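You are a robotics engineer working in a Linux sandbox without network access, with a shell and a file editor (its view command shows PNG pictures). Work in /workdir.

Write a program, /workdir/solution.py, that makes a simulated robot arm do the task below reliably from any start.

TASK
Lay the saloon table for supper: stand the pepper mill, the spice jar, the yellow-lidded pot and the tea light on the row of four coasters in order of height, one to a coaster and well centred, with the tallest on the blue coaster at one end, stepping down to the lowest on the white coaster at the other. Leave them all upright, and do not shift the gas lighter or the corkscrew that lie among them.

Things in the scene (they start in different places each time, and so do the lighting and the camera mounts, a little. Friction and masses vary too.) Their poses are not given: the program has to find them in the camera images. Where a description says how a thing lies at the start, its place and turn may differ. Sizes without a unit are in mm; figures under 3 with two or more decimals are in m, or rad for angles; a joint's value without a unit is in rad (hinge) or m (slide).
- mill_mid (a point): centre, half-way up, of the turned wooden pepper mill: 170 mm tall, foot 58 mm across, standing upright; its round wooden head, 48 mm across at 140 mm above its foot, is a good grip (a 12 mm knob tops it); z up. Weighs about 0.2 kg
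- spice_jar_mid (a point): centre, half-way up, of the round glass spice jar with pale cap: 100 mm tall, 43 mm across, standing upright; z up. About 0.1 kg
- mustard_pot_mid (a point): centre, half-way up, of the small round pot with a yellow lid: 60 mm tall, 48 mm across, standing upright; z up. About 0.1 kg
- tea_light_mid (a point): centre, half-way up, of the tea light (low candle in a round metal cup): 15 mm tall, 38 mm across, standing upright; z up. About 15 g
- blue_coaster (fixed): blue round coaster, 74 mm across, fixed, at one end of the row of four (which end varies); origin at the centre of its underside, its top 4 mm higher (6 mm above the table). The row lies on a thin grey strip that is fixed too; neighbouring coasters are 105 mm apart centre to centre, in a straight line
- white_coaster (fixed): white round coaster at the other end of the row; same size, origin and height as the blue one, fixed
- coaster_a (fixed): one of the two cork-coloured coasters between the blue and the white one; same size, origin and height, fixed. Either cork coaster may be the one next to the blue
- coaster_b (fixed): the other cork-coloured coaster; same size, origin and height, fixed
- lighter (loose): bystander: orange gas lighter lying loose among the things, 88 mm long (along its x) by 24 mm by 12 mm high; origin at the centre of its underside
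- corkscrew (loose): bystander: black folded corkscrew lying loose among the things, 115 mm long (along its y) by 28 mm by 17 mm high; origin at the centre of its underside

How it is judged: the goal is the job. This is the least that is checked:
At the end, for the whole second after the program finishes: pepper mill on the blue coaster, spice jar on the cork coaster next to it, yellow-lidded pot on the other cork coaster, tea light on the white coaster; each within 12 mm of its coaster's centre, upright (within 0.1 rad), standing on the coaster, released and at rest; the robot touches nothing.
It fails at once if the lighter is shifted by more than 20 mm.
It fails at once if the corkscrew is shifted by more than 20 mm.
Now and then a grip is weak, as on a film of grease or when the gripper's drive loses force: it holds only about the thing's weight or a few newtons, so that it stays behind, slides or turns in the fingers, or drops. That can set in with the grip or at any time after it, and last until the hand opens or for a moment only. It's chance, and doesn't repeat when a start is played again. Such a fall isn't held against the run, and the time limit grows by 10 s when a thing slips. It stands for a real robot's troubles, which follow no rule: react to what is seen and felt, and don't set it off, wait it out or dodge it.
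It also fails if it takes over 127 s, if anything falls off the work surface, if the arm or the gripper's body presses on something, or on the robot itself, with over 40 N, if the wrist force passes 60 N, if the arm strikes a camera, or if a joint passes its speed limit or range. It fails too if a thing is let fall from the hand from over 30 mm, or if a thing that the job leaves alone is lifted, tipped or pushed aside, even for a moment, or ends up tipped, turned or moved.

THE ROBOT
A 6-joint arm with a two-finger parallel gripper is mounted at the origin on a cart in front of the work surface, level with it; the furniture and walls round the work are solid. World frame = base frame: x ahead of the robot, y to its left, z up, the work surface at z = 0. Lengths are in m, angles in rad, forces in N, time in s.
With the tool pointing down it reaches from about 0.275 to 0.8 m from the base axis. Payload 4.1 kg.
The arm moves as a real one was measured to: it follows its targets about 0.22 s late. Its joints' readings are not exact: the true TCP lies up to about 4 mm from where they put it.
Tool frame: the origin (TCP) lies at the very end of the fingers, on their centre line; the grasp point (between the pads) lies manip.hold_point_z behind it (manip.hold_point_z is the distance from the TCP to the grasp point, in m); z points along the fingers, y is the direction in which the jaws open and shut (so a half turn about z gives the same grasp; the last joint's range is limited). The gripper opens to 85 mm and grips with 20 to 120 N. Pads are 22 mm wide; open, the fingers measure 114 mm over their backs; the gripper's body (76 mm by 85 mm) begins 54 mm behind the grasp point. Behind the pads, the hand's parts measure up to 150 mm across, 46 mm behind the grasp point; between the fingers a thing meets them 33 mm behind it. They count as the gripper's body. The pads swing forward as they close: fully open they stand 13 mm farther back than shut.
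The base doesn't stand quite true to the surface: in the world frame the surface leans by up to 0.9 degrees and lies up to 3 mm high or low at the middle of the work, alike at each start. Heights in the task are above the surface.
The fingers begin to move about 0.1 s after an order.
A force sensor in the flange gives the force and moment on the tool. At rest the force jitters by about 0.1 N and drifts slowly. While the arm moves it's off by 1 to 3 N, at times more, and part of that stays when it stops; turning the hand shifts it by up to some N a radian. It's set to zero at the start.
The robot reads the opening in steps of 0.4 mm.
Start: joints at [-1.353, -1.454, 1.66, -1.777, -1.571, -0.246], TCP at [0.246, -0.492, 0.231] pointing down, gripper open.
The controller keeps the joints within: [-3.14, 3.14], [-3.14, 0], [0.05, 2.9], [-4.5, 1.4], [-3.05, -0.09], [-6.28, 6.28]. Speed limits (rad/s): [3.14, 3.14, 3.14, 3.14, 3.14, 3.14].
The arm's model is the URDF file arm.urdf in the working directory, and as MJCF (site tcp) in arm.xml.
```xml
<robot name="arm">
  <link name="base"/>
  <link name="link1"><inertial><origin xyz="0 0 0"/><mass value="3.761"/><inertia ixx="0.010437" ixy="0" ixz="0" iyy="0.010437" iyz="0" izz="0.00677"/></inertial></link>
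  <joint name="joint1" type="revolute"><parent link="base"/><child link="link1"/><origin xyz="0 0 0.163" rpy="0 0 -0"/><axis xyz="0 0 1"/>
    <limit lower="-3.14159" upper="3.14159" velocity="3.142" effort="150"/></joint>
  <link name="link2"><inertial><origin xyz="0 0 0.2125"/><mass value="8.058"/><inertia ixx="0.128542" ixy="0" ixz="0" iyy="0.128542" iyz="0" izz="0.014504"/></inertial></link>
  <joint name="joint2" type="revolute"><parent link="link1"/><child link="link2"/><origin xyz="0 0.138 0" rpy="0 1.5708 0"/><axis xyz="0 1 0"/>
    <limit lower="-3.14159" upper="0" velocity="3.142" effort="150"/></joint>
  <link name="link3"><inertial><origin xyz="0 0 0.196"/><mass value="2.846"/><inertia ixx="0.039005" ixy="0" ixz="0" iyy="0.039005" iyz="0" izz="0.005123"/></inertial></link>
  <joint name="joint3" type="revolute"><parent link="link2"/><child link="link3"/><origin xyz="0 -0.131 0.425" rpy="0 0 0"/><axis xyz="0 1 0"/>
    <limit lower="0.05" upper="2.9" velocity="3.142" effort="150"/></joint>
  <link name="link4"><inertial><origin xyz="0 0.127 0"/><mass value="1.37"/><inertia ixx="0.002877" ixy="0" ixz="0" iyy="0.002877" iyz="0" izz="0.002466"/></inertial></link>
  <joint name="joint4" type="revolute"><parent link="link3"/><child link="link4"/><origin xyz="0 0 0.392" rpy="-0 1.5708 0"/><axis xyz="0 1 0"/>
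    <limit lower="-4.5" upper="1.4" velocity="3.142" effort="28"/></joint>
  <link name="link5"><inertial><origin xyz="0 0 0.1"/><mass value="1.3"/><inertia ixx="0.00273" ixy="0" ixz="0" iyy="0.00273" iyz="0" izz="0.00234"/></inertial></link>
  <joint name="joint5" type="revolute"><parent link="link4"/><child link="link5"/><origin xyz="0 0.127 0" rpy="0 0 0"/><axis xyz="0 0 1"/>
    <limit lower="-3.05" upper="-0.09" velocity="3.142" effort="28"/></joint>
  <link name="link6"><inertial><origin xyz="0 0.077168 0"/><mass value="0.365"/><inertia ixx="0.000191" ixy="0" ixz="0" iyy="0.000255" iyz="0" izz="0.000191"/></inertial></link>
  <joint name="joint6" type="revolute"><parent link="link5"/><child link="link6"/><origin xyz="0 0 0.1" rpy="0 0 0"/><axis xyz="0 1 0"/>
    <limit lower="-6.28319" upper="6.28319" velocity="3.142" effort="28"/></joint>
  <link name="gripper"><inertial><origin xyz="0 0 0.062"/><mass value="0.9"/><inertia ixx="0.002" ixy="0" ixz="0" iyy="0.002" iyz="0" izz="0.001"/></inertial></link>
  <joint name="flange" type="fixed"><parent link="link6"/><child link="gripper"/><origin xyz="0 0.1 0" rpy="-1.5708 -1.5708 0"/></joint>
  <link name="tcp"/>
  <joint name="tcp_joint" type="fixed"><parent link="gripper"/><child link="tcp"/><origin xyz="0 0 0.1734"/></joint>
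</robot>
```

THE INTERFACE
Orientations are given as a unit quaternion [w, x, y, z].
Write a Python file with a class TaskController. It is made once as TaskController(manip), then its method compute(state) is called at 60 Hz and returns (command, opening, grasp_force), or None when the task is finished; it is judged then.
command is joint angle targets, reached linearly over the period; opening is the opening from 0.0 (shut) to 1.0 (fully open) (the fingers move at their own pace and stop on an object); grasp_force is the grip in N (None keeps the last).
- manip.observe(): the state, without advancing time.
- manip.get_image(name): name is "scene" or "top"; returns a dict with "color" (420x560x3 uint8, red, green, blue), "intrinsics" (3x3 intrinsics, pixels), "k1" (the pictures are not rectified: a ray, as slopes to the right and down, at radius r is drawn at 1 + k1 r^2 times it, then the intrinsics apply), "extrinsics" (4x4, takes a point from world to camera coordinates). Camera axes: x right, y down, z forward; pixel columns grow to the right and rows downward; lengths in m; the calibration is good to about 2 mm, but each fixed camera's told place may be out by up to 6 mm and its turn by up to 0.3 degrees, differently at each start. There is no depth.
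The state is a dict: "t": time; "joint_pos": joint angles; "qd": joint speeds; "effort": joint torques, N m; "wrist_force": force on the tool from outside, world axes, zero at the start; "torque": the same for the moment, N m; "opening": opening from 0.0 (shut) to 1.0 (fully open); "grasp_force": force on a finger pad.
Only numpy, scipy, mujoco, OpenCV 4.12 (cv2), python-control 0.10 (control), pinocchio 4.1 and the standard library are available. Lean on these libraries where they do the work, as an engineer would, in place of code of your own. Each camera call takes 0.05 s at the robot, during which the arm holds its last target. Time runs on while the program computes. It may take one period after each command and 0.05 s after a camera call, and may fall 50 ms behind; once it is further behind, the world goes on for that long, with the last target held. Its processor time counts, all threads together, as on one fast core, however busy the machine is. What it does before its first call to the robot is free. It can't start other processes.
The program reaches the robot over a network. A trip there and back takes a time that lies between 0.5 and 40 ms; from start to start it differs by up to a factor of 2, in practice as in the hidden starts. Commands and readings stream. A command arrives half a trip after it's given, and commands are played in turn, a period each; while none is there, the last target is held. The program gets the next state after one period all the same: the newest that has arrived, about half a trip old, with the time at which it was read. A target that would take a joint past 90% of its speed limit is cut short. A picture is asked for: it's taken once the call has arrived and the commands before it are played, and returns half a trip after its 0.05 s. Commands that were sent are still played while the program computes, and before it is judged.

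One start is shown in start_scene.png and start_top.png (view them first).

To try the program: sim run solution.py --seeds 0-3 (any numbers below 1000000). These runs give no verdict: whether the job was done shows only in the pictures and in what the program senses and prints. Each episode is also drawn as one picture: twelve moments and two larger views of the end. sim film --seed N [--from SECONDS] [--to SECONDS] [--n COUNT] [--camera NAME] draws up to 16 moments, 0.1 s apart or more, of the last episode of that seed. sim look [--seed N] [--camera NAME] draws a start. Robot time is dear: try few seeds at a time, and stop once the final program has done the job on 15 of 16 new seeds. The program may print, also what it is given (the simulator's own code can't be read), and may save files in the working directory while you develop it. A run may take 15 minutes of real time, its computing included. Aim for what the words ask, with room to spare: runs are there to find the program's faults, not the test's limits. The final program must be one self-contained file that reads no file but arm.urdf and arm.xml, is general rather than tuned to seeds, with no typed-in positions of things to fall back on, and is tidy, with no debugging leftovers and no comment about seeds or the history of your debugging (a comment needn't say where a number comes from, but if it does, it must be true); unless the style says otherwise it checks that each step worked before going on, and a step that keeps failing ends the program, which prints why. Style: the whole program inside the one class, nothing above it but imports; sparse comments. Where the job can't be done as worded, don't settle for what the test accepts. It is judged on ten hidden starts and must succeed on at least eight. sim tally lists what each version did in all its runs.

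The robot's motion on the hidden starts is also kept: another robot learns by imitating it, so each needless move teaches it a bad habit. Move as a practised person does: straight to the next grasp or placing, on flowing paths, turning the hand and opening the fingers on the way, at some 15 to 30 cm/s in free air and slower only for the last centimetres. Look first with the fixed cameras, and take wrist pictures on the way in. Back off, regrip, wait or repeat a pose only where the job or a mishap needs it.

View /workdir/start_scene.png

View /workdir/start_top.png

```bash
cd /workdir; ls -la; cat arm.xml; sim --help; sim run --help; sim look --help; sim film --help; nproc
```

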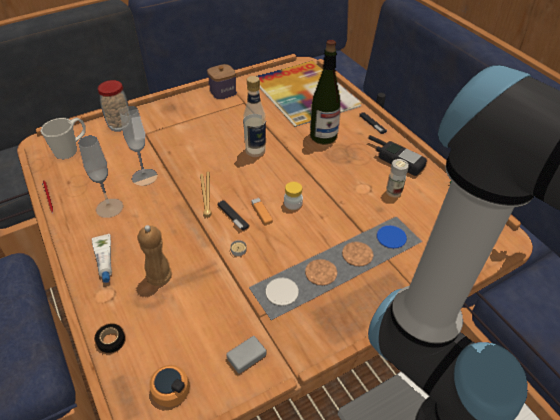

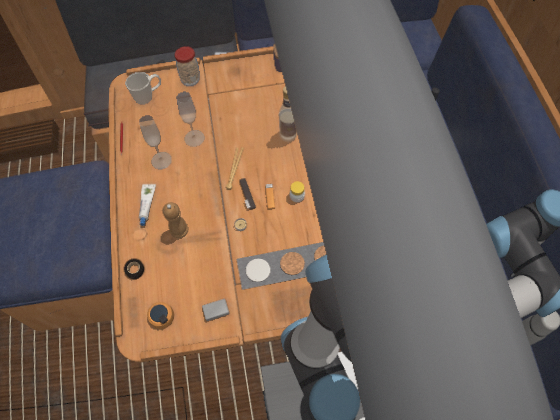

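```text
total 692
drwxr-xr-x  3 agent agent   4096 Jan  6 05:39 .
drwxr-xr-x 23 root  root    4096 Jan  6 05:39 ..
-rw-r--r--  1 agent agent   2853 Jan  1  1970 arm.urdf
-rw-r--r--  1 agent agent   1908 Jan  1  1970 arm.xml
drwxr-xr-x  2 agent agent   4096 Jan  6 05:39 pics
-rw-r--r--  1 agent agent 341380 Jan  1  1970 start_scene.png
-rw-r--r--  1 agent agent 343007 Jan  1  1970 start_top.png
<mujoco model="arm">
  <compiler angle="radian" eulerseq="XYZ"/>
  <worldbody>
    <body name="link1" pos="0 0 0.163" euler="0 0 -0">
      <joint name="joint1" axis="0 0 1" range="-3.14159 3.14159" armature="2.92"/>
      <inertial pos="0 0 0" mass="3.761" fullinertia="0.010437 0.010437 0.00677 0 0 0"/>
      <body name="link2" pos="0 0.138 0" euler="0 1.5708 0">
        <joint name="joint2" axis="0 1 0" range="-3.14159 0" armature="2.92"/>
        <inertial pos="0 0 0.2125" mass="8.058" fullinertia="0.128542 0.128542 0.014504 0 0 0"/>
        <body name="link3" pos="0 -0.131 0.425" euler="0 0 0">
          <joint name="joint3" axis="0 1 0" range="0.05 2.9" armature="2.59"/>
          <inertial pos="0 0 0.196" mass="2.846" fullinertia="0.039005 0.039005 0.005123 0 0 0"/>
          <body name="link4" pos="0 0 0.392" euler="-0 1.5708 0">
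            <joint name="joint4" axis="0 1 0" range="-4.5 1.4" armature="0.302"/>
            <inertial pos="0 0.127 0" mass="1.37" fullinertia="0.002877 0.002877 0.002466 0 0 0"/>
            <body name="link5" pos="0 0.127 0" euler="0 0 0">
              <joint name="joint5" axis="0 0 1" range="-3.05 -0.09" armature="0.297"/>
              <inertial pos="0 0 0.1" mass="1.3" fullinertia="0.00273 0.00273 0.00234 0 0 0"/>
              <body name="link6" pos="0 0 0.1" euler="0 0 0">
                <joint name="joint6" axis="0 1 0" range="-6.28319 6.28319" armature="0.292"/>
                <inertial pos="0 0.077168 0" mass="0.365" fullinertia="0.000191 0.000255 0.000191 0 0 0"/>
                <body name="gripper" pos="0 0.1 0" euler="-1.5708 -1.5708 0">
                  <inertial pos="0 0 0.062" mass="0.9" diaginertia="0.002 0.002 0.001"/>
                  <site name="tcp" pos="0 0 0.1734"/>
                </body>
              </body>
            </body>
          </body>
        </body>
      </body>
    </body>
  </worldbody>
</mujoco>usage: sim [-h] {run,look,film,tally} ...

positional arguments:
  {run,look,film,tally}

options:
  -h, --help            show this help message and exit
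usage: sim run [-h] [--seeds SEEDS] [--film] program

positional arguments:
  program

options:
  -h, --help     show this help message and exit
  --seeds SEEDS
  --film
usage: sim look [-h] [--seed SEED] [--camera CAMERA]

options:
  -h, --help       show this help message and exit
  --seed SEED
  --camera CAMERA
usage: sim film [-h] [--seed SEED] [--from START] [--to STOP] [--n N]
                [--camera CAMERA]

options:
  -h, --help       show this help message and exit
  --seed SEED
  --from START
  --to STOP
  --n N
  --camera CAMERA
4
```

```bash
cd /workdir; for s in 1 2 3 4 5 6 7 8; do sim look --seed $s; done; ls pics; sim tally
```

```text
picture: /workdir/pics/look_1.png
picture: /workdir/pics/look_2.png
picture: /workdir/pics/look_3.png
picture: /workdir/pics/look_4.png
picture: /workdir/pics/look_5.png
picture: /workdir/pics/look_6.png
picture: /workdir/pics/look_7.png
picture: /workdir/pics/look_8.png
look_1.png
look_2.png
look_3.png
look_4.png
look_5.png
look_6.png
look_7.png
look_8.png
no runs yet
```

View /workdir/pics/look_1.png

View /workdir/pics/look_2.png

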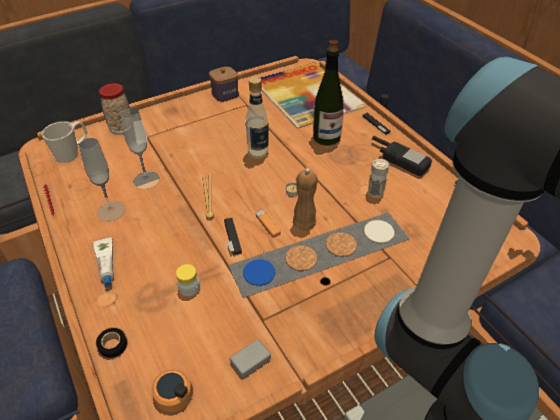

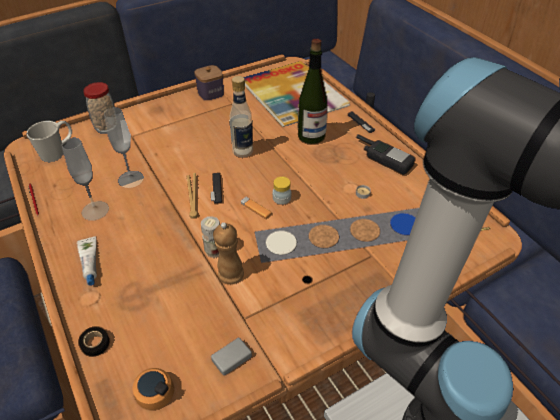

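```bash
cd /workdir; for s in 9 10 11 12 13 14 15 16 17 18; do sim look --seed $s >/dev/null; done; python3 -c "
import cv2,numpy as np
ims=[cv2.imread(f'pics/look_{s}.png') for s in range(3,19)]
print(ims[0].shape)
ims=[i[110:350,90:490] for i in ims]
cv2.imwrite('pics/m.png',np.vstack([np.hstack(ims[i*4:i*4+4]) for i in range(4)]))
"; sim look --seed 1 --camera top; ls pics
```

View /workdir/pics/m.png

```text
(420, 560, 3)
picture: /workdir/pics/look_19.png
look_1.png
look_10.png
look_11.png
look_12.png
look_13.png
look_14.png
look_15.png
look_16.png
look_17.png
look_18.png
look_19.png
look_2.png
look_3.png
look_4.png
look_5.png
look_6.png
look_7.png
look_8.png
look_9.png
m.png
```

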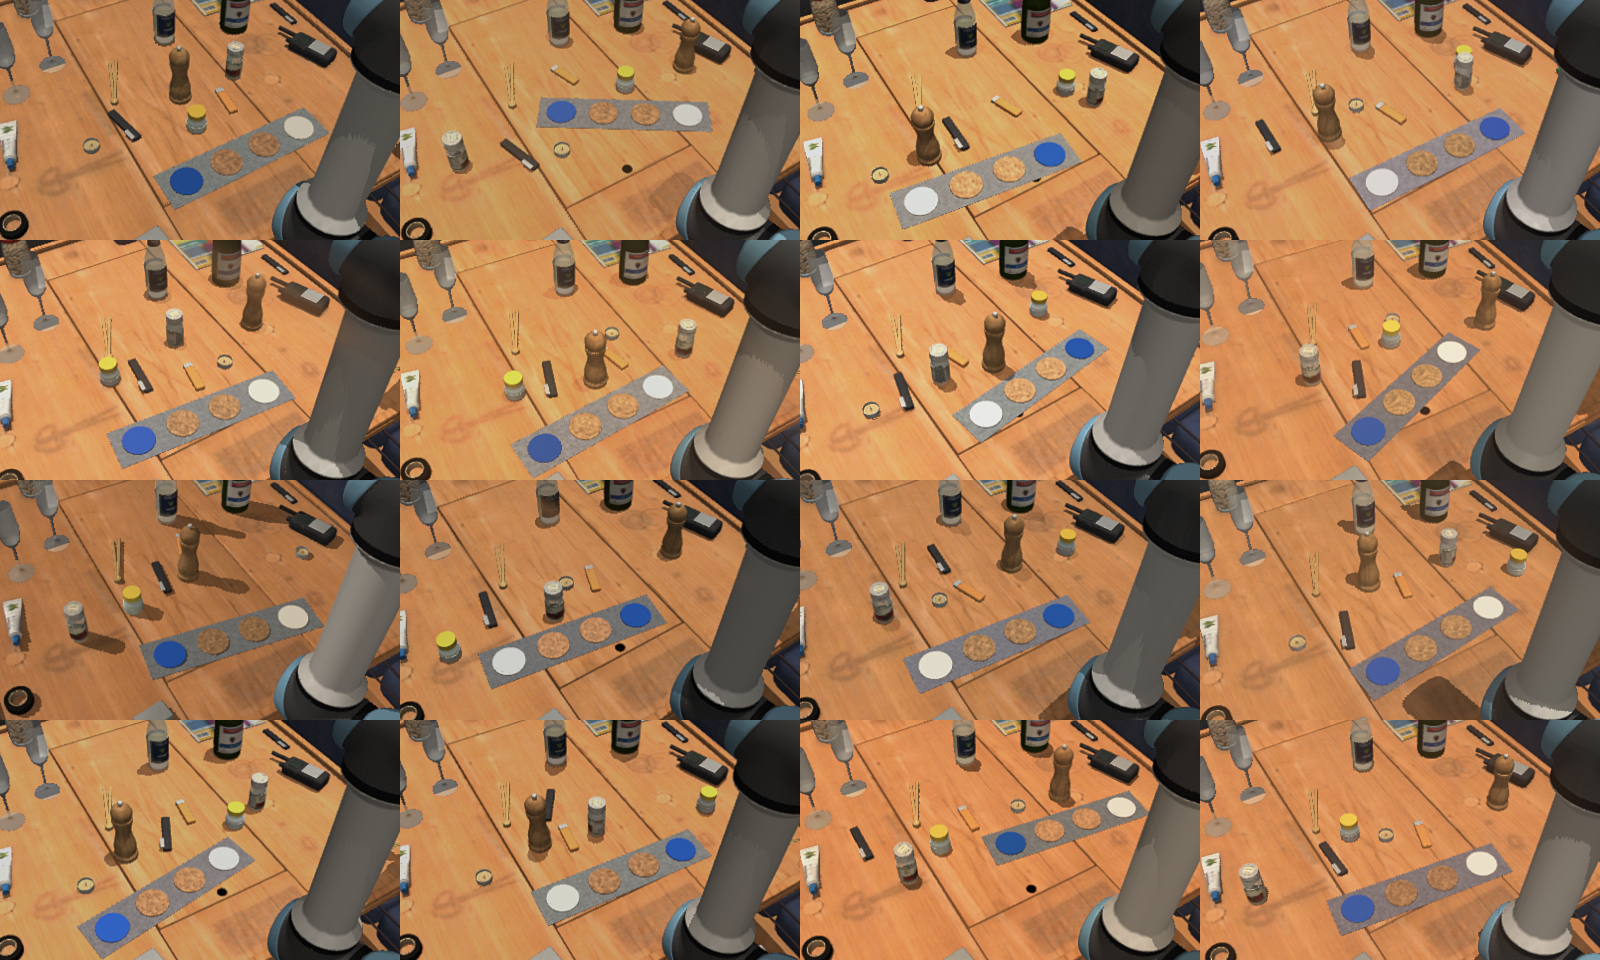

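```bash
cd /workdir; mkdir -p dev data; cat > dev/cap0.py <<'E'
import numpy as np, pickle, time
class TaskController:
    def __init__(s, manip):
        s.m=manip
        print([a for a in dir(manip) if not a.startswith('_')], manip.hold_point_z)
    def compute(s, st):
        d={n:s.m.get_image(n) for n in ('scene','top')}
        d['state']=st
        print(st)
        for n in ('scene','top'):
            print(n,{k:v for k,v in d[n].items() if k!='color'}, np.linalg.inv(d[n]['extrinsics']))
        pickle.dump(d,open('data/c0_%d.pkl'%int(time.time()*1000),'wb'))
        return None
E
sim run dev/cap0.py --seeds 0-1; ls data pics
```

```text
seed 0: ran (1.41 s)
  peaks (forces smoothed over 0.04 s; joint_speed as a share of its limit): {'wrist_N': 0.05, 'joint_speed': 0.0}
  printed:
    ['PlanningError', 'get_image', 'hold_point_z', 'observe'] 0.0187
    {'t': 0.0, 'joint_pos': array([-1.353132, -1.453512,  1.660056, -1.777284, -1.5708  , -0.246168]), 'qd': array([ 0.00246173, -0.00072532, -0.00416618, -0.0017875 , -0.00249983,
           -0.00020331]), 'effort': array([ 3.04316520e-02, -2.82450860e+01, -2.26162284e+01, -2.53888883e+00,
           -6.61206047e-03,  1.35356162e-02]), 'wrist_force': array([0., 0., 0.]), 'torque': array([-8.23757847e-05, -1.15905361e-03,  7.01123581e-04]), 'grasp_force': 0.0, 'opening': 0.9990632318501171}
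    scene {'intrinsics': array([[502.55991595,   0.        , 282.33786934],
           [  0.        , 502.55991595, 208.187133  ],
           [  0.        ,   0.        ,   1.        ]]), 'k1': -0.10202077740299687, 'extrinsics': array([[-0.53816768, -0.84261961, -0.01917637,  0.30387714],
           [-0.58905721,  0.39229951, -0.70647909,  0.38403542],
           [ 0.60281602, -0.36890823, -0.70747407,  0.87678716],
           [ 0.        ,  0.        ,  0.        ,  1.        ]])} [[-0.53816768 -0.58905721  0.60281602 -0.13878565]
     [-0.84261961  0.39229951 -0.36890823  0.42884993]
     [-0.01917637 -0.70647909 -0.70747407  0.89744444]
     [ 0.          0.          0.          1.        ]]
    top {'intrinsics': array([[501.46941957,   0.        , 281.7263141 ],
           [  0.        , 501.46941957, 213.63110609],
           [  0.        ,   0.        ,   1.        ]]), 'k1': -0.17375899708729875, 'extrinsics': array([[-0.18036914, -0.98357698,  0.00658068,  0.13545089],
           [-0.86623056,  0.15567356, -0.47477401,  0.54834438],
           [ 0.46595235, -0.09133496, -0.88008314,  1.28066654],
           [ 0.        ,  0.        ,  0.        ,  1.        ]])} [[-0.18036914 -0.86623056  0.46595235 -0.09730575]
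     [-0.98357698  0.15567356 -0.09133496  0.16483329]
     [ 0.00658068 -0.47477401 -0.88008314  1.38654133]
     [ 0.          0.          0.          1.        ]]
seed 1: ran (1.41 s)
  peaks (forces smoothed over 0.04 s; joint_speed as a share of its limit): {'wrist_N': 0.05, 'joint_speed': 0.0}
  printed:
    ['PlanningError', 'get_image', 'hold_point_z', 'observe'] 0.0187
    {'t': 0.0, 'joint_pos': array([-1.353096, -1.453488,  1.660008, -1.77732 , -1.570788, -0.246084]), 'qd': array([-0.00015882,  0.00112198, -0.00360726, -0.00036805,  0.00479234,
            0.00310322]), 'effort': array([  0.03772726, -28.28920244, -22.59957734,  -2.53389259,
             0.03056471,   0.03140785]), 'wrist_force': array([0., 0., 0.]), 'torque': array([0.01343409, 0.00895554, 0.00506211]), 'grasp_force': 0.0, 'opening': 0.9990632318501171}
    scene {'intrinsics': array([[502.55991595,   0.        , 282.33786934],
           [  0.        , 502.55991595, 208.187133  ],
           [  0.        ,   0.        ,   1.        ]]), 'k1': -0.10202077740299687, 'extrinsics': array([[-0.4986208 , -0.86681462, -0.0031174 ,  0.32934244],
           [-0.60822668,  0.35243023, -0.7112336 ,  0.4079712 ],
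           [ 0.61760635, -0.35273978, -0.70294882,  0.86621664],
           [ 0.        ,  0.        ,  0.        ,  1.        ]])} [[-0.4986208  -0.60822668  0.61760635 -0.12262494]
     [-0.86681462  0.35243023 -0.35273978  0.44724652]
     [-0.0031174  -0.7112336  -0.70294882  0.90009549]
     [ 0.          0.          0.          1.        ]]
    top {'intrinsics': array([[501.46941957,   0.        , 281.7263141 ],
           [  0.        , 501.46941957, 213.63110609],
           [  0.        ,   0.        ,   1.        ]]), 'k1': -0.17375899708729875, 'extrinsics': array([[-0.22393428, -0.97456722, -0.00849504,  0.14010794],
           [-0.86555388,  0.20287664, -0.45788376,  0.51717305],
           [ 0.44796195, -0.09518296, -0.88897148,  1.28700264],
           [ 0.        ,  0.        ,  0.        ,  1.        ]])} [[-0.22393428 -0.86555388  0.44796195 -0.0975121 ]
     [-0.97456722  0.20287664 -0.09518296  0.15412299]
     [-0.00849504 -0.45788376 -0.88897148  1.38210401]
     [ 0.          0.          0.          1.        ]]
2 run
data:
c0_1799214070205.pkl
c0_1799214071191.pkl

pics:
look_1.png
look_10.png
look_11.png
look_12.png
look_13.png
look_14.png
look_15.png
look_16.png
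look_17.png
look_18.png
look_19.png
look_2.png
look_3.png
look_4.png
look_5.png
look_6.png
look_7.png
look_8.png
look_9.png
m.png
```

```bash
cd /workdir; for s in 2 3 4 5 6; do sim look --seed $s --camera top >/dev/null; done; python3 -c "
import cv2,numpy as np
ims=[cv2.imread(f'pics/look_{s}.png') for s in range(19,25)]
cv2.imwrite('pics/m.png',np.vstack([np.hstack(ims[i*3:i*3+3]) for i in range(2)]))
"; sim look --camera foo
```

View /workdir/pics/m.png

```text
refused: cameras: scene, top
```

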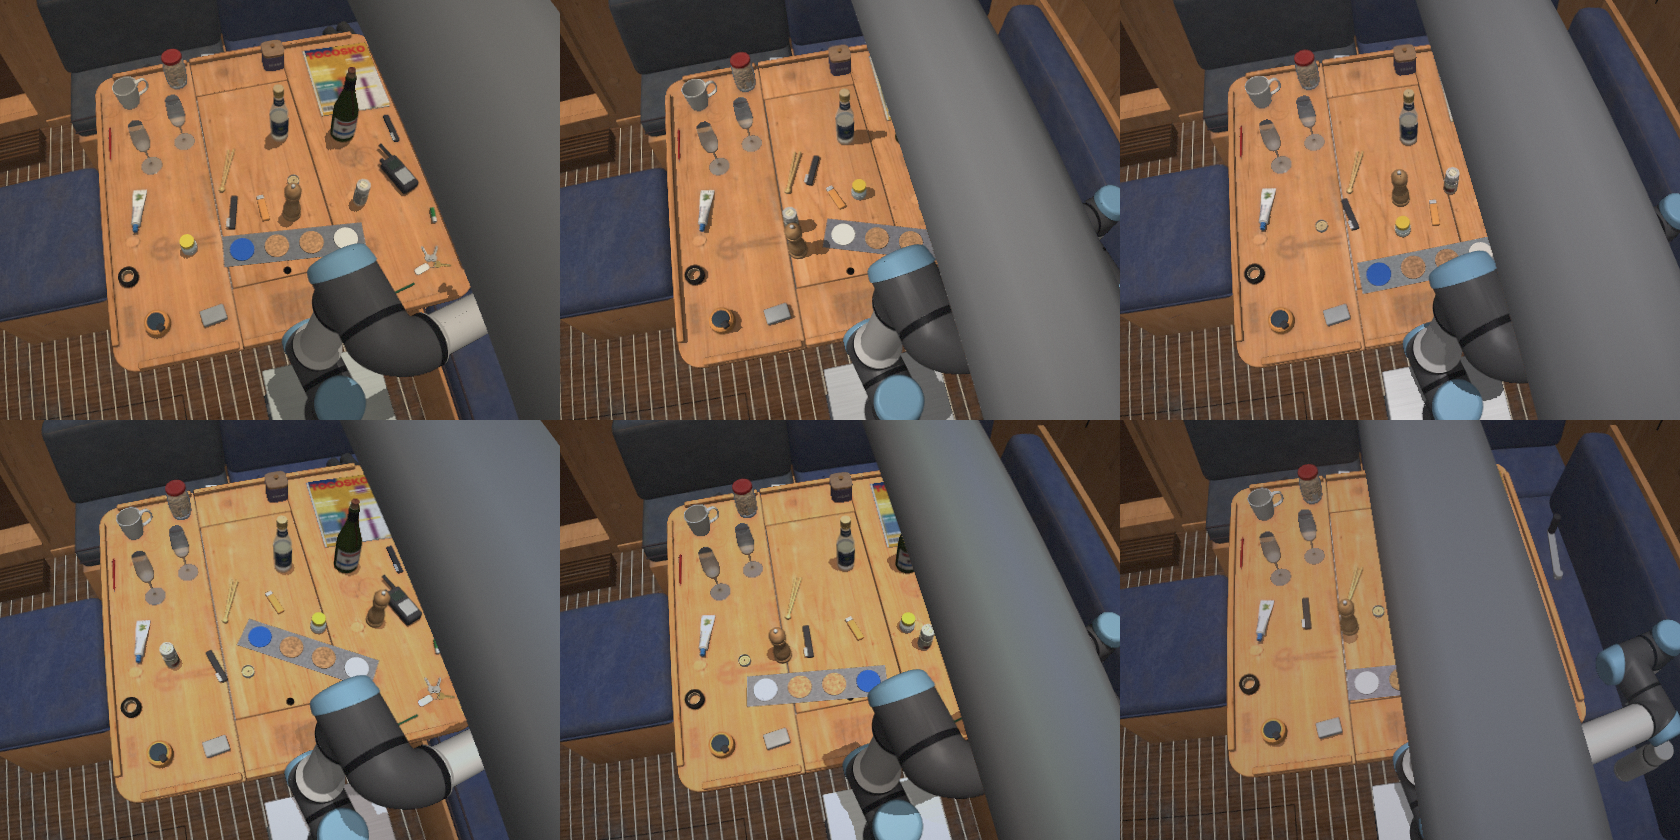

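```bash
cd /workdir; cat > dev/common.py <<'E'
import numpy as np, cv2, pickle, glob
def proj(c,P):
    P=np.asarray(P,float); E=c['extrinsics']; K=c['intrinsics']
    q=P@E[:3,:3].T+E[:3,3]; n=q[...,:2]/q[...,2:]
    n=n*(1+c['k1']*(n**2).sum(-1,keepdims=True))
    return n*K[0,0]+K[:2,2]
def back(c,uv,z=0):
    uv=np.asarray(uv,float); K=c['intrinsics']; d=(uv-K[:2,2])/K[0,0]; n=d.copy()
    for _ in range(20): n=d/(1+c['k1']*(n**2).sum(-1,keepdims=True))
    T=np.linalg.inv(c['extrinsics']); r=np.concatenate([n,np.ones_like(n[...,:1])],-1)@T[:3,:3].T
    return T[:3,3]+r*((z-T[2,3])/r[...,2:])
def ortho(c,z=0,res=0.001,x=(0.15,0.95),y=(-0.5,0.5)):
    X,Y=np.meshgrid(np.arange(x[1],x[0],-res),np.arange(y[1],y[0],-res),indexing='ij')
    m=proj(c,np.stack([X,Y,X*0+z],-1)).astype(np.float32)
    return cv2.remap(c['color'],m,None,cv2.INTER_CUBIC)
E
python3 -c "
import sys; sys.path.insert(0,'dev')
from common import *
d=pickle.load(open(sorted(glob.glob('data/c0*'))[0],'rb'))
im=d['scene']['color'][...,::-1]
cv2.imwrite('pics/z.png',cv2.resize(im[140:320,120:430],None,fx=5,fy=5,interpolation=cv2.INTER_NEAREST))
print(np.abs(im.astype(int)-cv2.imread('start_scene.png')).mean())
d=pickle.load(open(sorted(glob.glob('data/c0*'))[1],'rb'))
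o=np.hstack([ortho(d[n]) for n in ('scene','top')])[...,::-1].copy()
for i in range(50,800,100): cv2.line(o,(0,i),(2000,i),(255,255,255),1); cv2.putText(o,'%.1f'%(0.95-i/1000),(0,i),0,0.5,(0,255,0))
for j in range(0,2000,100): cv2.line(o,(j,0),(j,800),(255,255,255),1); cv2.putText(o,'%.1f'%(0.5-j%1000/1000),(j,15),0,0.5,(0,255,0))
cv2.imwrite('pics/m.png',o)
"
```

View /workdir/pics/z.png

View /workdir/pics/m.png

```text
15.154563492063492
```

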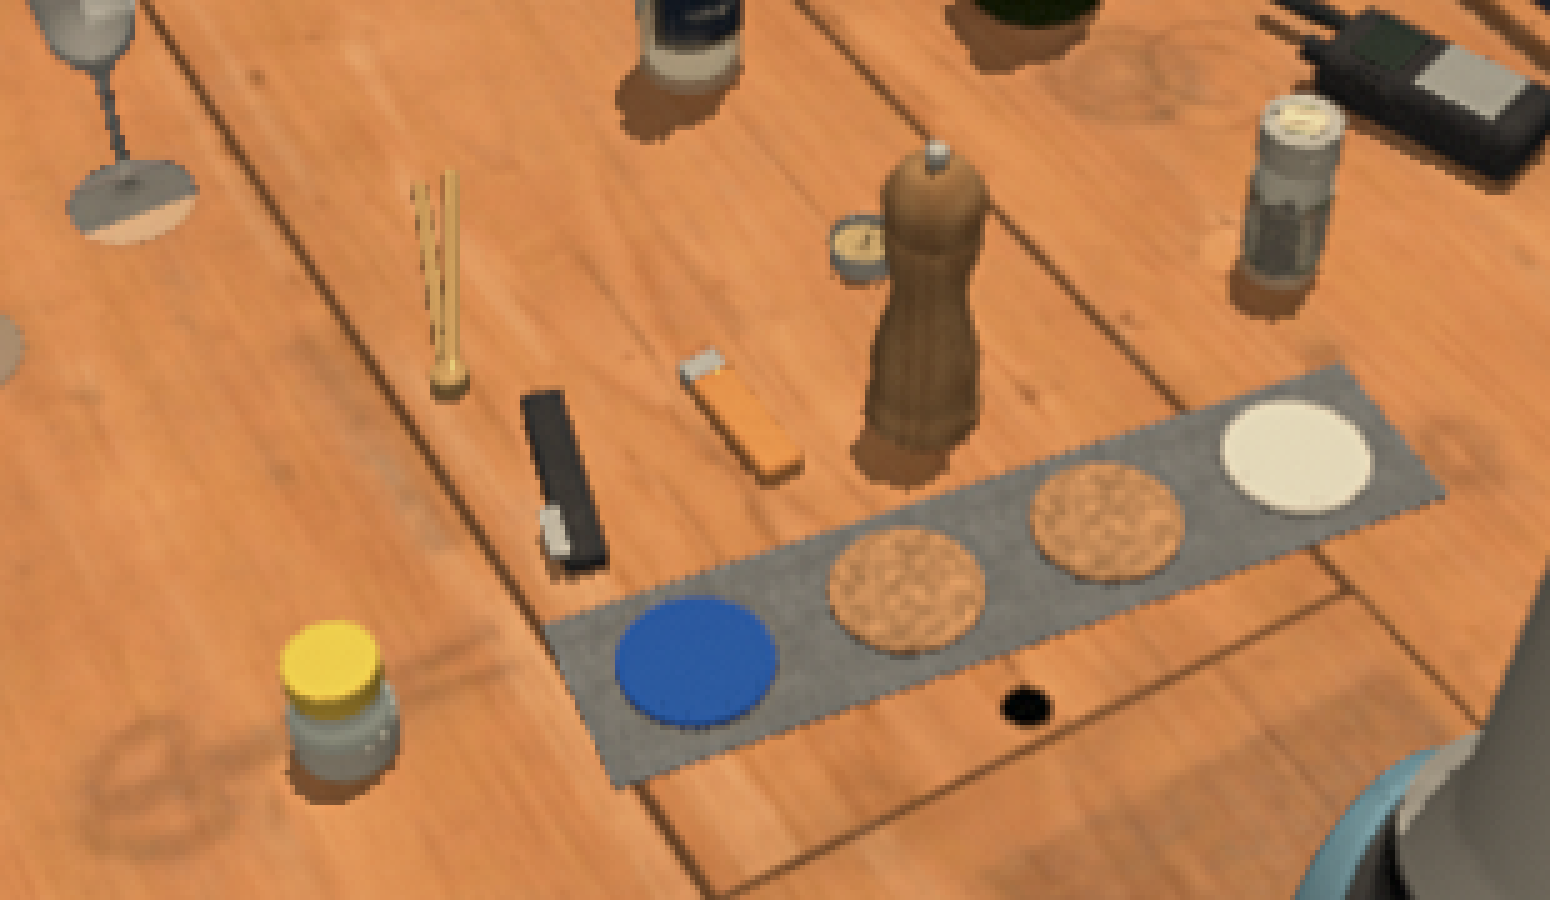

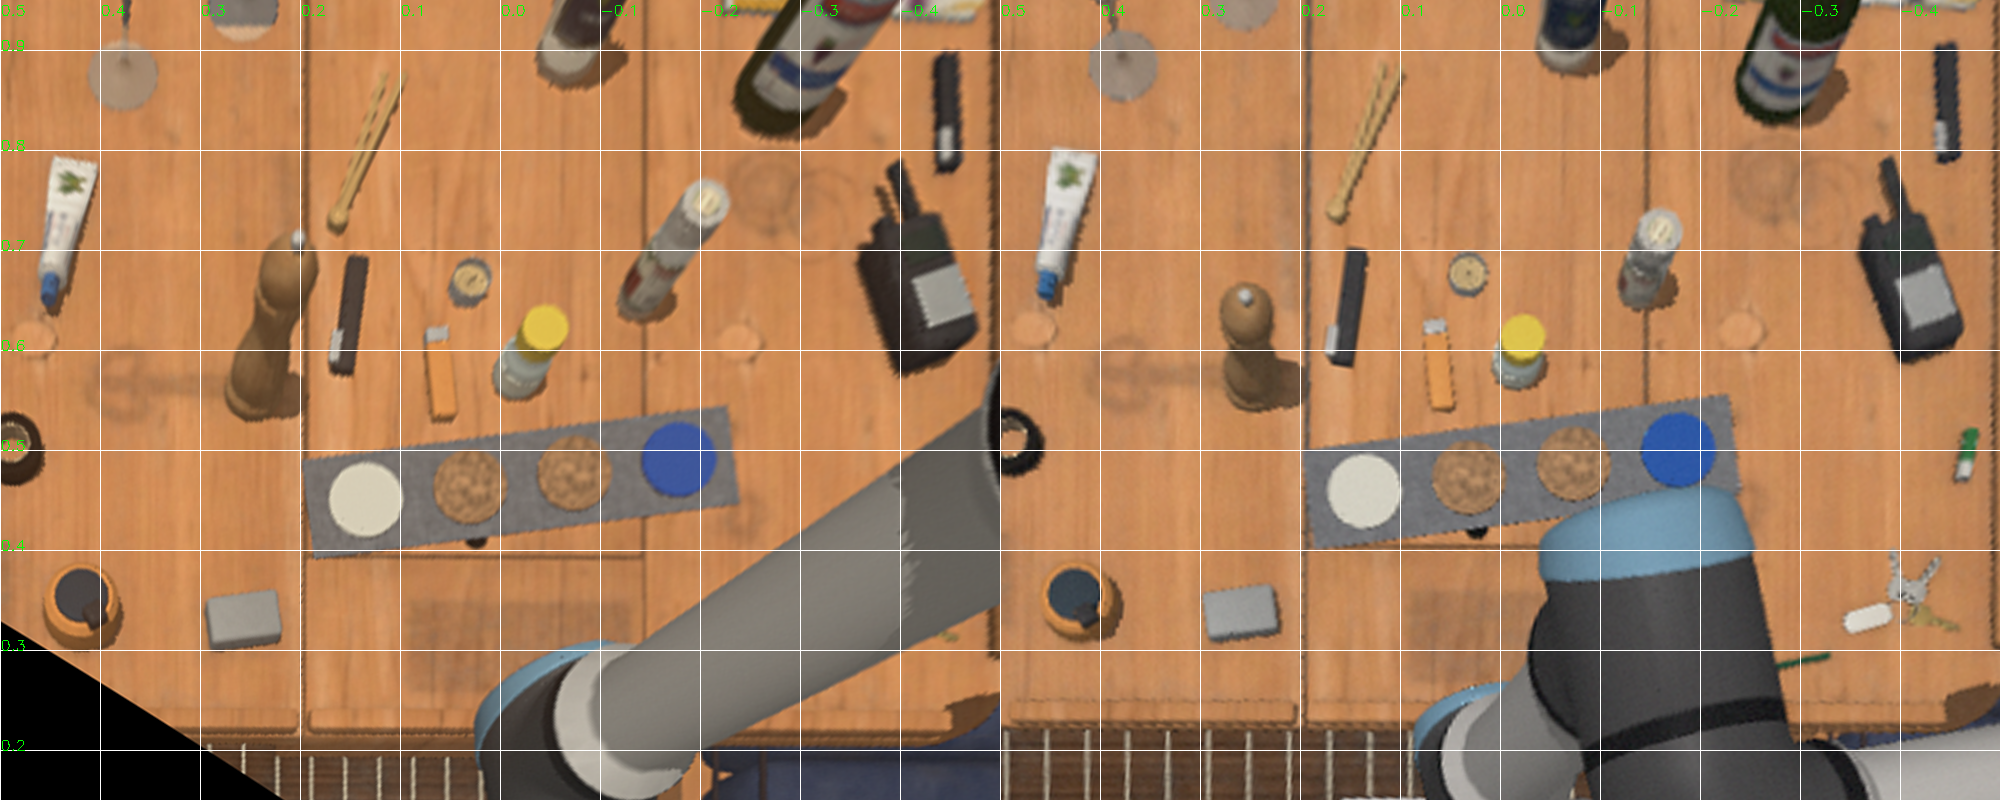

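```bash
cd /workdir; cat > dev/probe.py <<'E'
import numpy as np, pickle, time, mujoco
from scipy.spatial.transform import Rotation as Rot
class TaskController:
    def __init__(s, manip):
        s.m=manip; s.mod=mujoco.MjModel.from_xml_path('arm.xml'); s.d=mujoco.MjData(s.mod)
        s.g=None; s.log=[]; s.pics=[]; s.op=1.0; s.touch=[]
    def fk(s,q):
        s.d.qpos[:]=q; mujoco.mj_kinematics(s.mod,s.d); mujoco.mj_comPos(s.mod,s.d)
        return s.d.site_xpos[0].copy(), s.d.site_xmat[0].reshape(3,3).copy()
    def ik(s,p,yaw):
        R=Rot.from_euler('z',yaw).as_matrix()@np.diag([1,-1,-1.]); q=s.q.copy(); J=np.zeros((6,6))
        for _ in range(4):
            a,B=s.fk(q); mujoco.mj_jacSite(s.mod,s.d,J[:3],J[3:],0)
            q+=np.linalg.solve(J,np.r_[p-a,Rot.from_matrix(R@B.T).as_rotvec()])
        return q
    def move(s,p,yaw,T):
        p0,y0=s.p.copy(),s.yaw; n=int(T*60)
        for i in range(1,n+1):
            u=i/n; u=u**3*(10-15*u+6*u*u); s.p=p0+(np.array(p)-p0)*u; s.yaw=y0+(yaw-y0)*u; s.q=s.ik(s.p,s.yaw); yield
    def wait(s,T):
        for i in range(int(T*60)): yield
    def pic(s):
        d={n:s.m.get_image(n) for n in ('scene','top')}; d['state']=s.m.observe(); d['pose']=s.fk(d['state']['joint_pos']); s.pics.append(d)
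    def probe(s):
        yield from s.wait(0.3)
        f0=s.st['wrist_force'][2]
        while s.st['wrist_force'][2]-f0<3 and s.p[2]>-0.012:
            s.p[2]-=0.01/60; s.q=s.ik(s.p,s.yaw); yield
        print('touch',s.st['t'],s.fk(s.st['joint_pos'])[0].round(4),s.p.round(4)); s.touch.append(s.fk(s.st['joint_pos'])[0])
        yield from s.wait(0.15)
        yield from s.move(s.p+[0,0,0.06],s.yaw,0.6)
    def run(s):
        s.q=s.st['joint_pos'].copy(); s.p,R=s.fk(s.q); s.yaw=np.arctan2(R[1,0],R[0,0]); print(s.yaw,R); y0=s.yaw
        s.pic()
        yield from s.move([0.55,-0.28,0.12],y0,1.6)
        for k in range(6):
            yield from s.move([0.55,-0.28,0.12],y0+k*np.pi/6*np.sign(-y0),0.5); yield from s.wait(0.45); s.pic()
        y=s.yaw
        for o in (0.7,0.45,0.0):
            s.op=o; yield from s.wait(0.8); s.pic()
        for xy in ([0.55,-0.28],[0.33,-0.15],[0.33,0.13],[0.5,0.36],[0.72,0.32],[0.76,-0.03]):
            if xy[0]>0.7: yield from s.move([*s.p[:2],0.22],y,0.7); yield from s.move([*xy,0.22],y,1.2)
            else: yield from s.move([*xy,0.07],y,1.2)
            yield from s.move([*xy,0.012],y,0.9)
            yield from s.wait(0.2); s.pic()
            yield from s.probe()
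    def compute(s, st):
        s.st=st
        if s.g is None: s.g=s.run()
        try: next(s.g)
        except StopIteration:
            pickle.dump((s.log,s.pics,s.touch),open('data/probe.pkl','wb')); return None
        s.log.append((st,s.q.copy(),s.p.copy(),s.fk(st['joint_pos'])[0],s.op))
        return s.q,s.op,20
E
sim run dev/probe.py --seeds 0; ls pics
```

```text
seed 0: stopped at 19.52 s: the force at the wrist passed 60 N (19.52 s)
  peaks (forces smoothed over 0.04 s; joint_speed as a share of its limit): {'wrist_N': 61.56, 'joint_speed': 0.45}
  printed:
    -1.1069603263034953 [[ 4.47382089e-01 -8.94342924e-01 -2.06218455e-05]
     [-8.94342922e-01 -4.47382090e-01  5.97342504e-05]
     [-6.26487485e-05 -8.28103219e-06 -9.99999998e-01]]
    touch 14.5833 [ 0.55   -0.28    0.0037] [ 0.55   -0.28    0.0015]
    touch 19.4 [ 0.33   -0.15    0.0007] [ 0.33   -0.15   -0.0015]
seed 0 drawn, picture: /workdir/pics/film_3_0.png
1 run
film_3_0.png
look_1.png
look_10.png
look_11.png
look_12.png
look_13.png
look_14.png
look_15.png
look_16.png
look_17.png
look_18.png
look_19.png
look_2.png
look_20.png
look_21.png
look_22.png
look_23.png
look_24.png
look_3.png
look_4.png
look_5.png
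look_6.png
look_7.png
look_8.png
look_9.png
m.png
z.png
```

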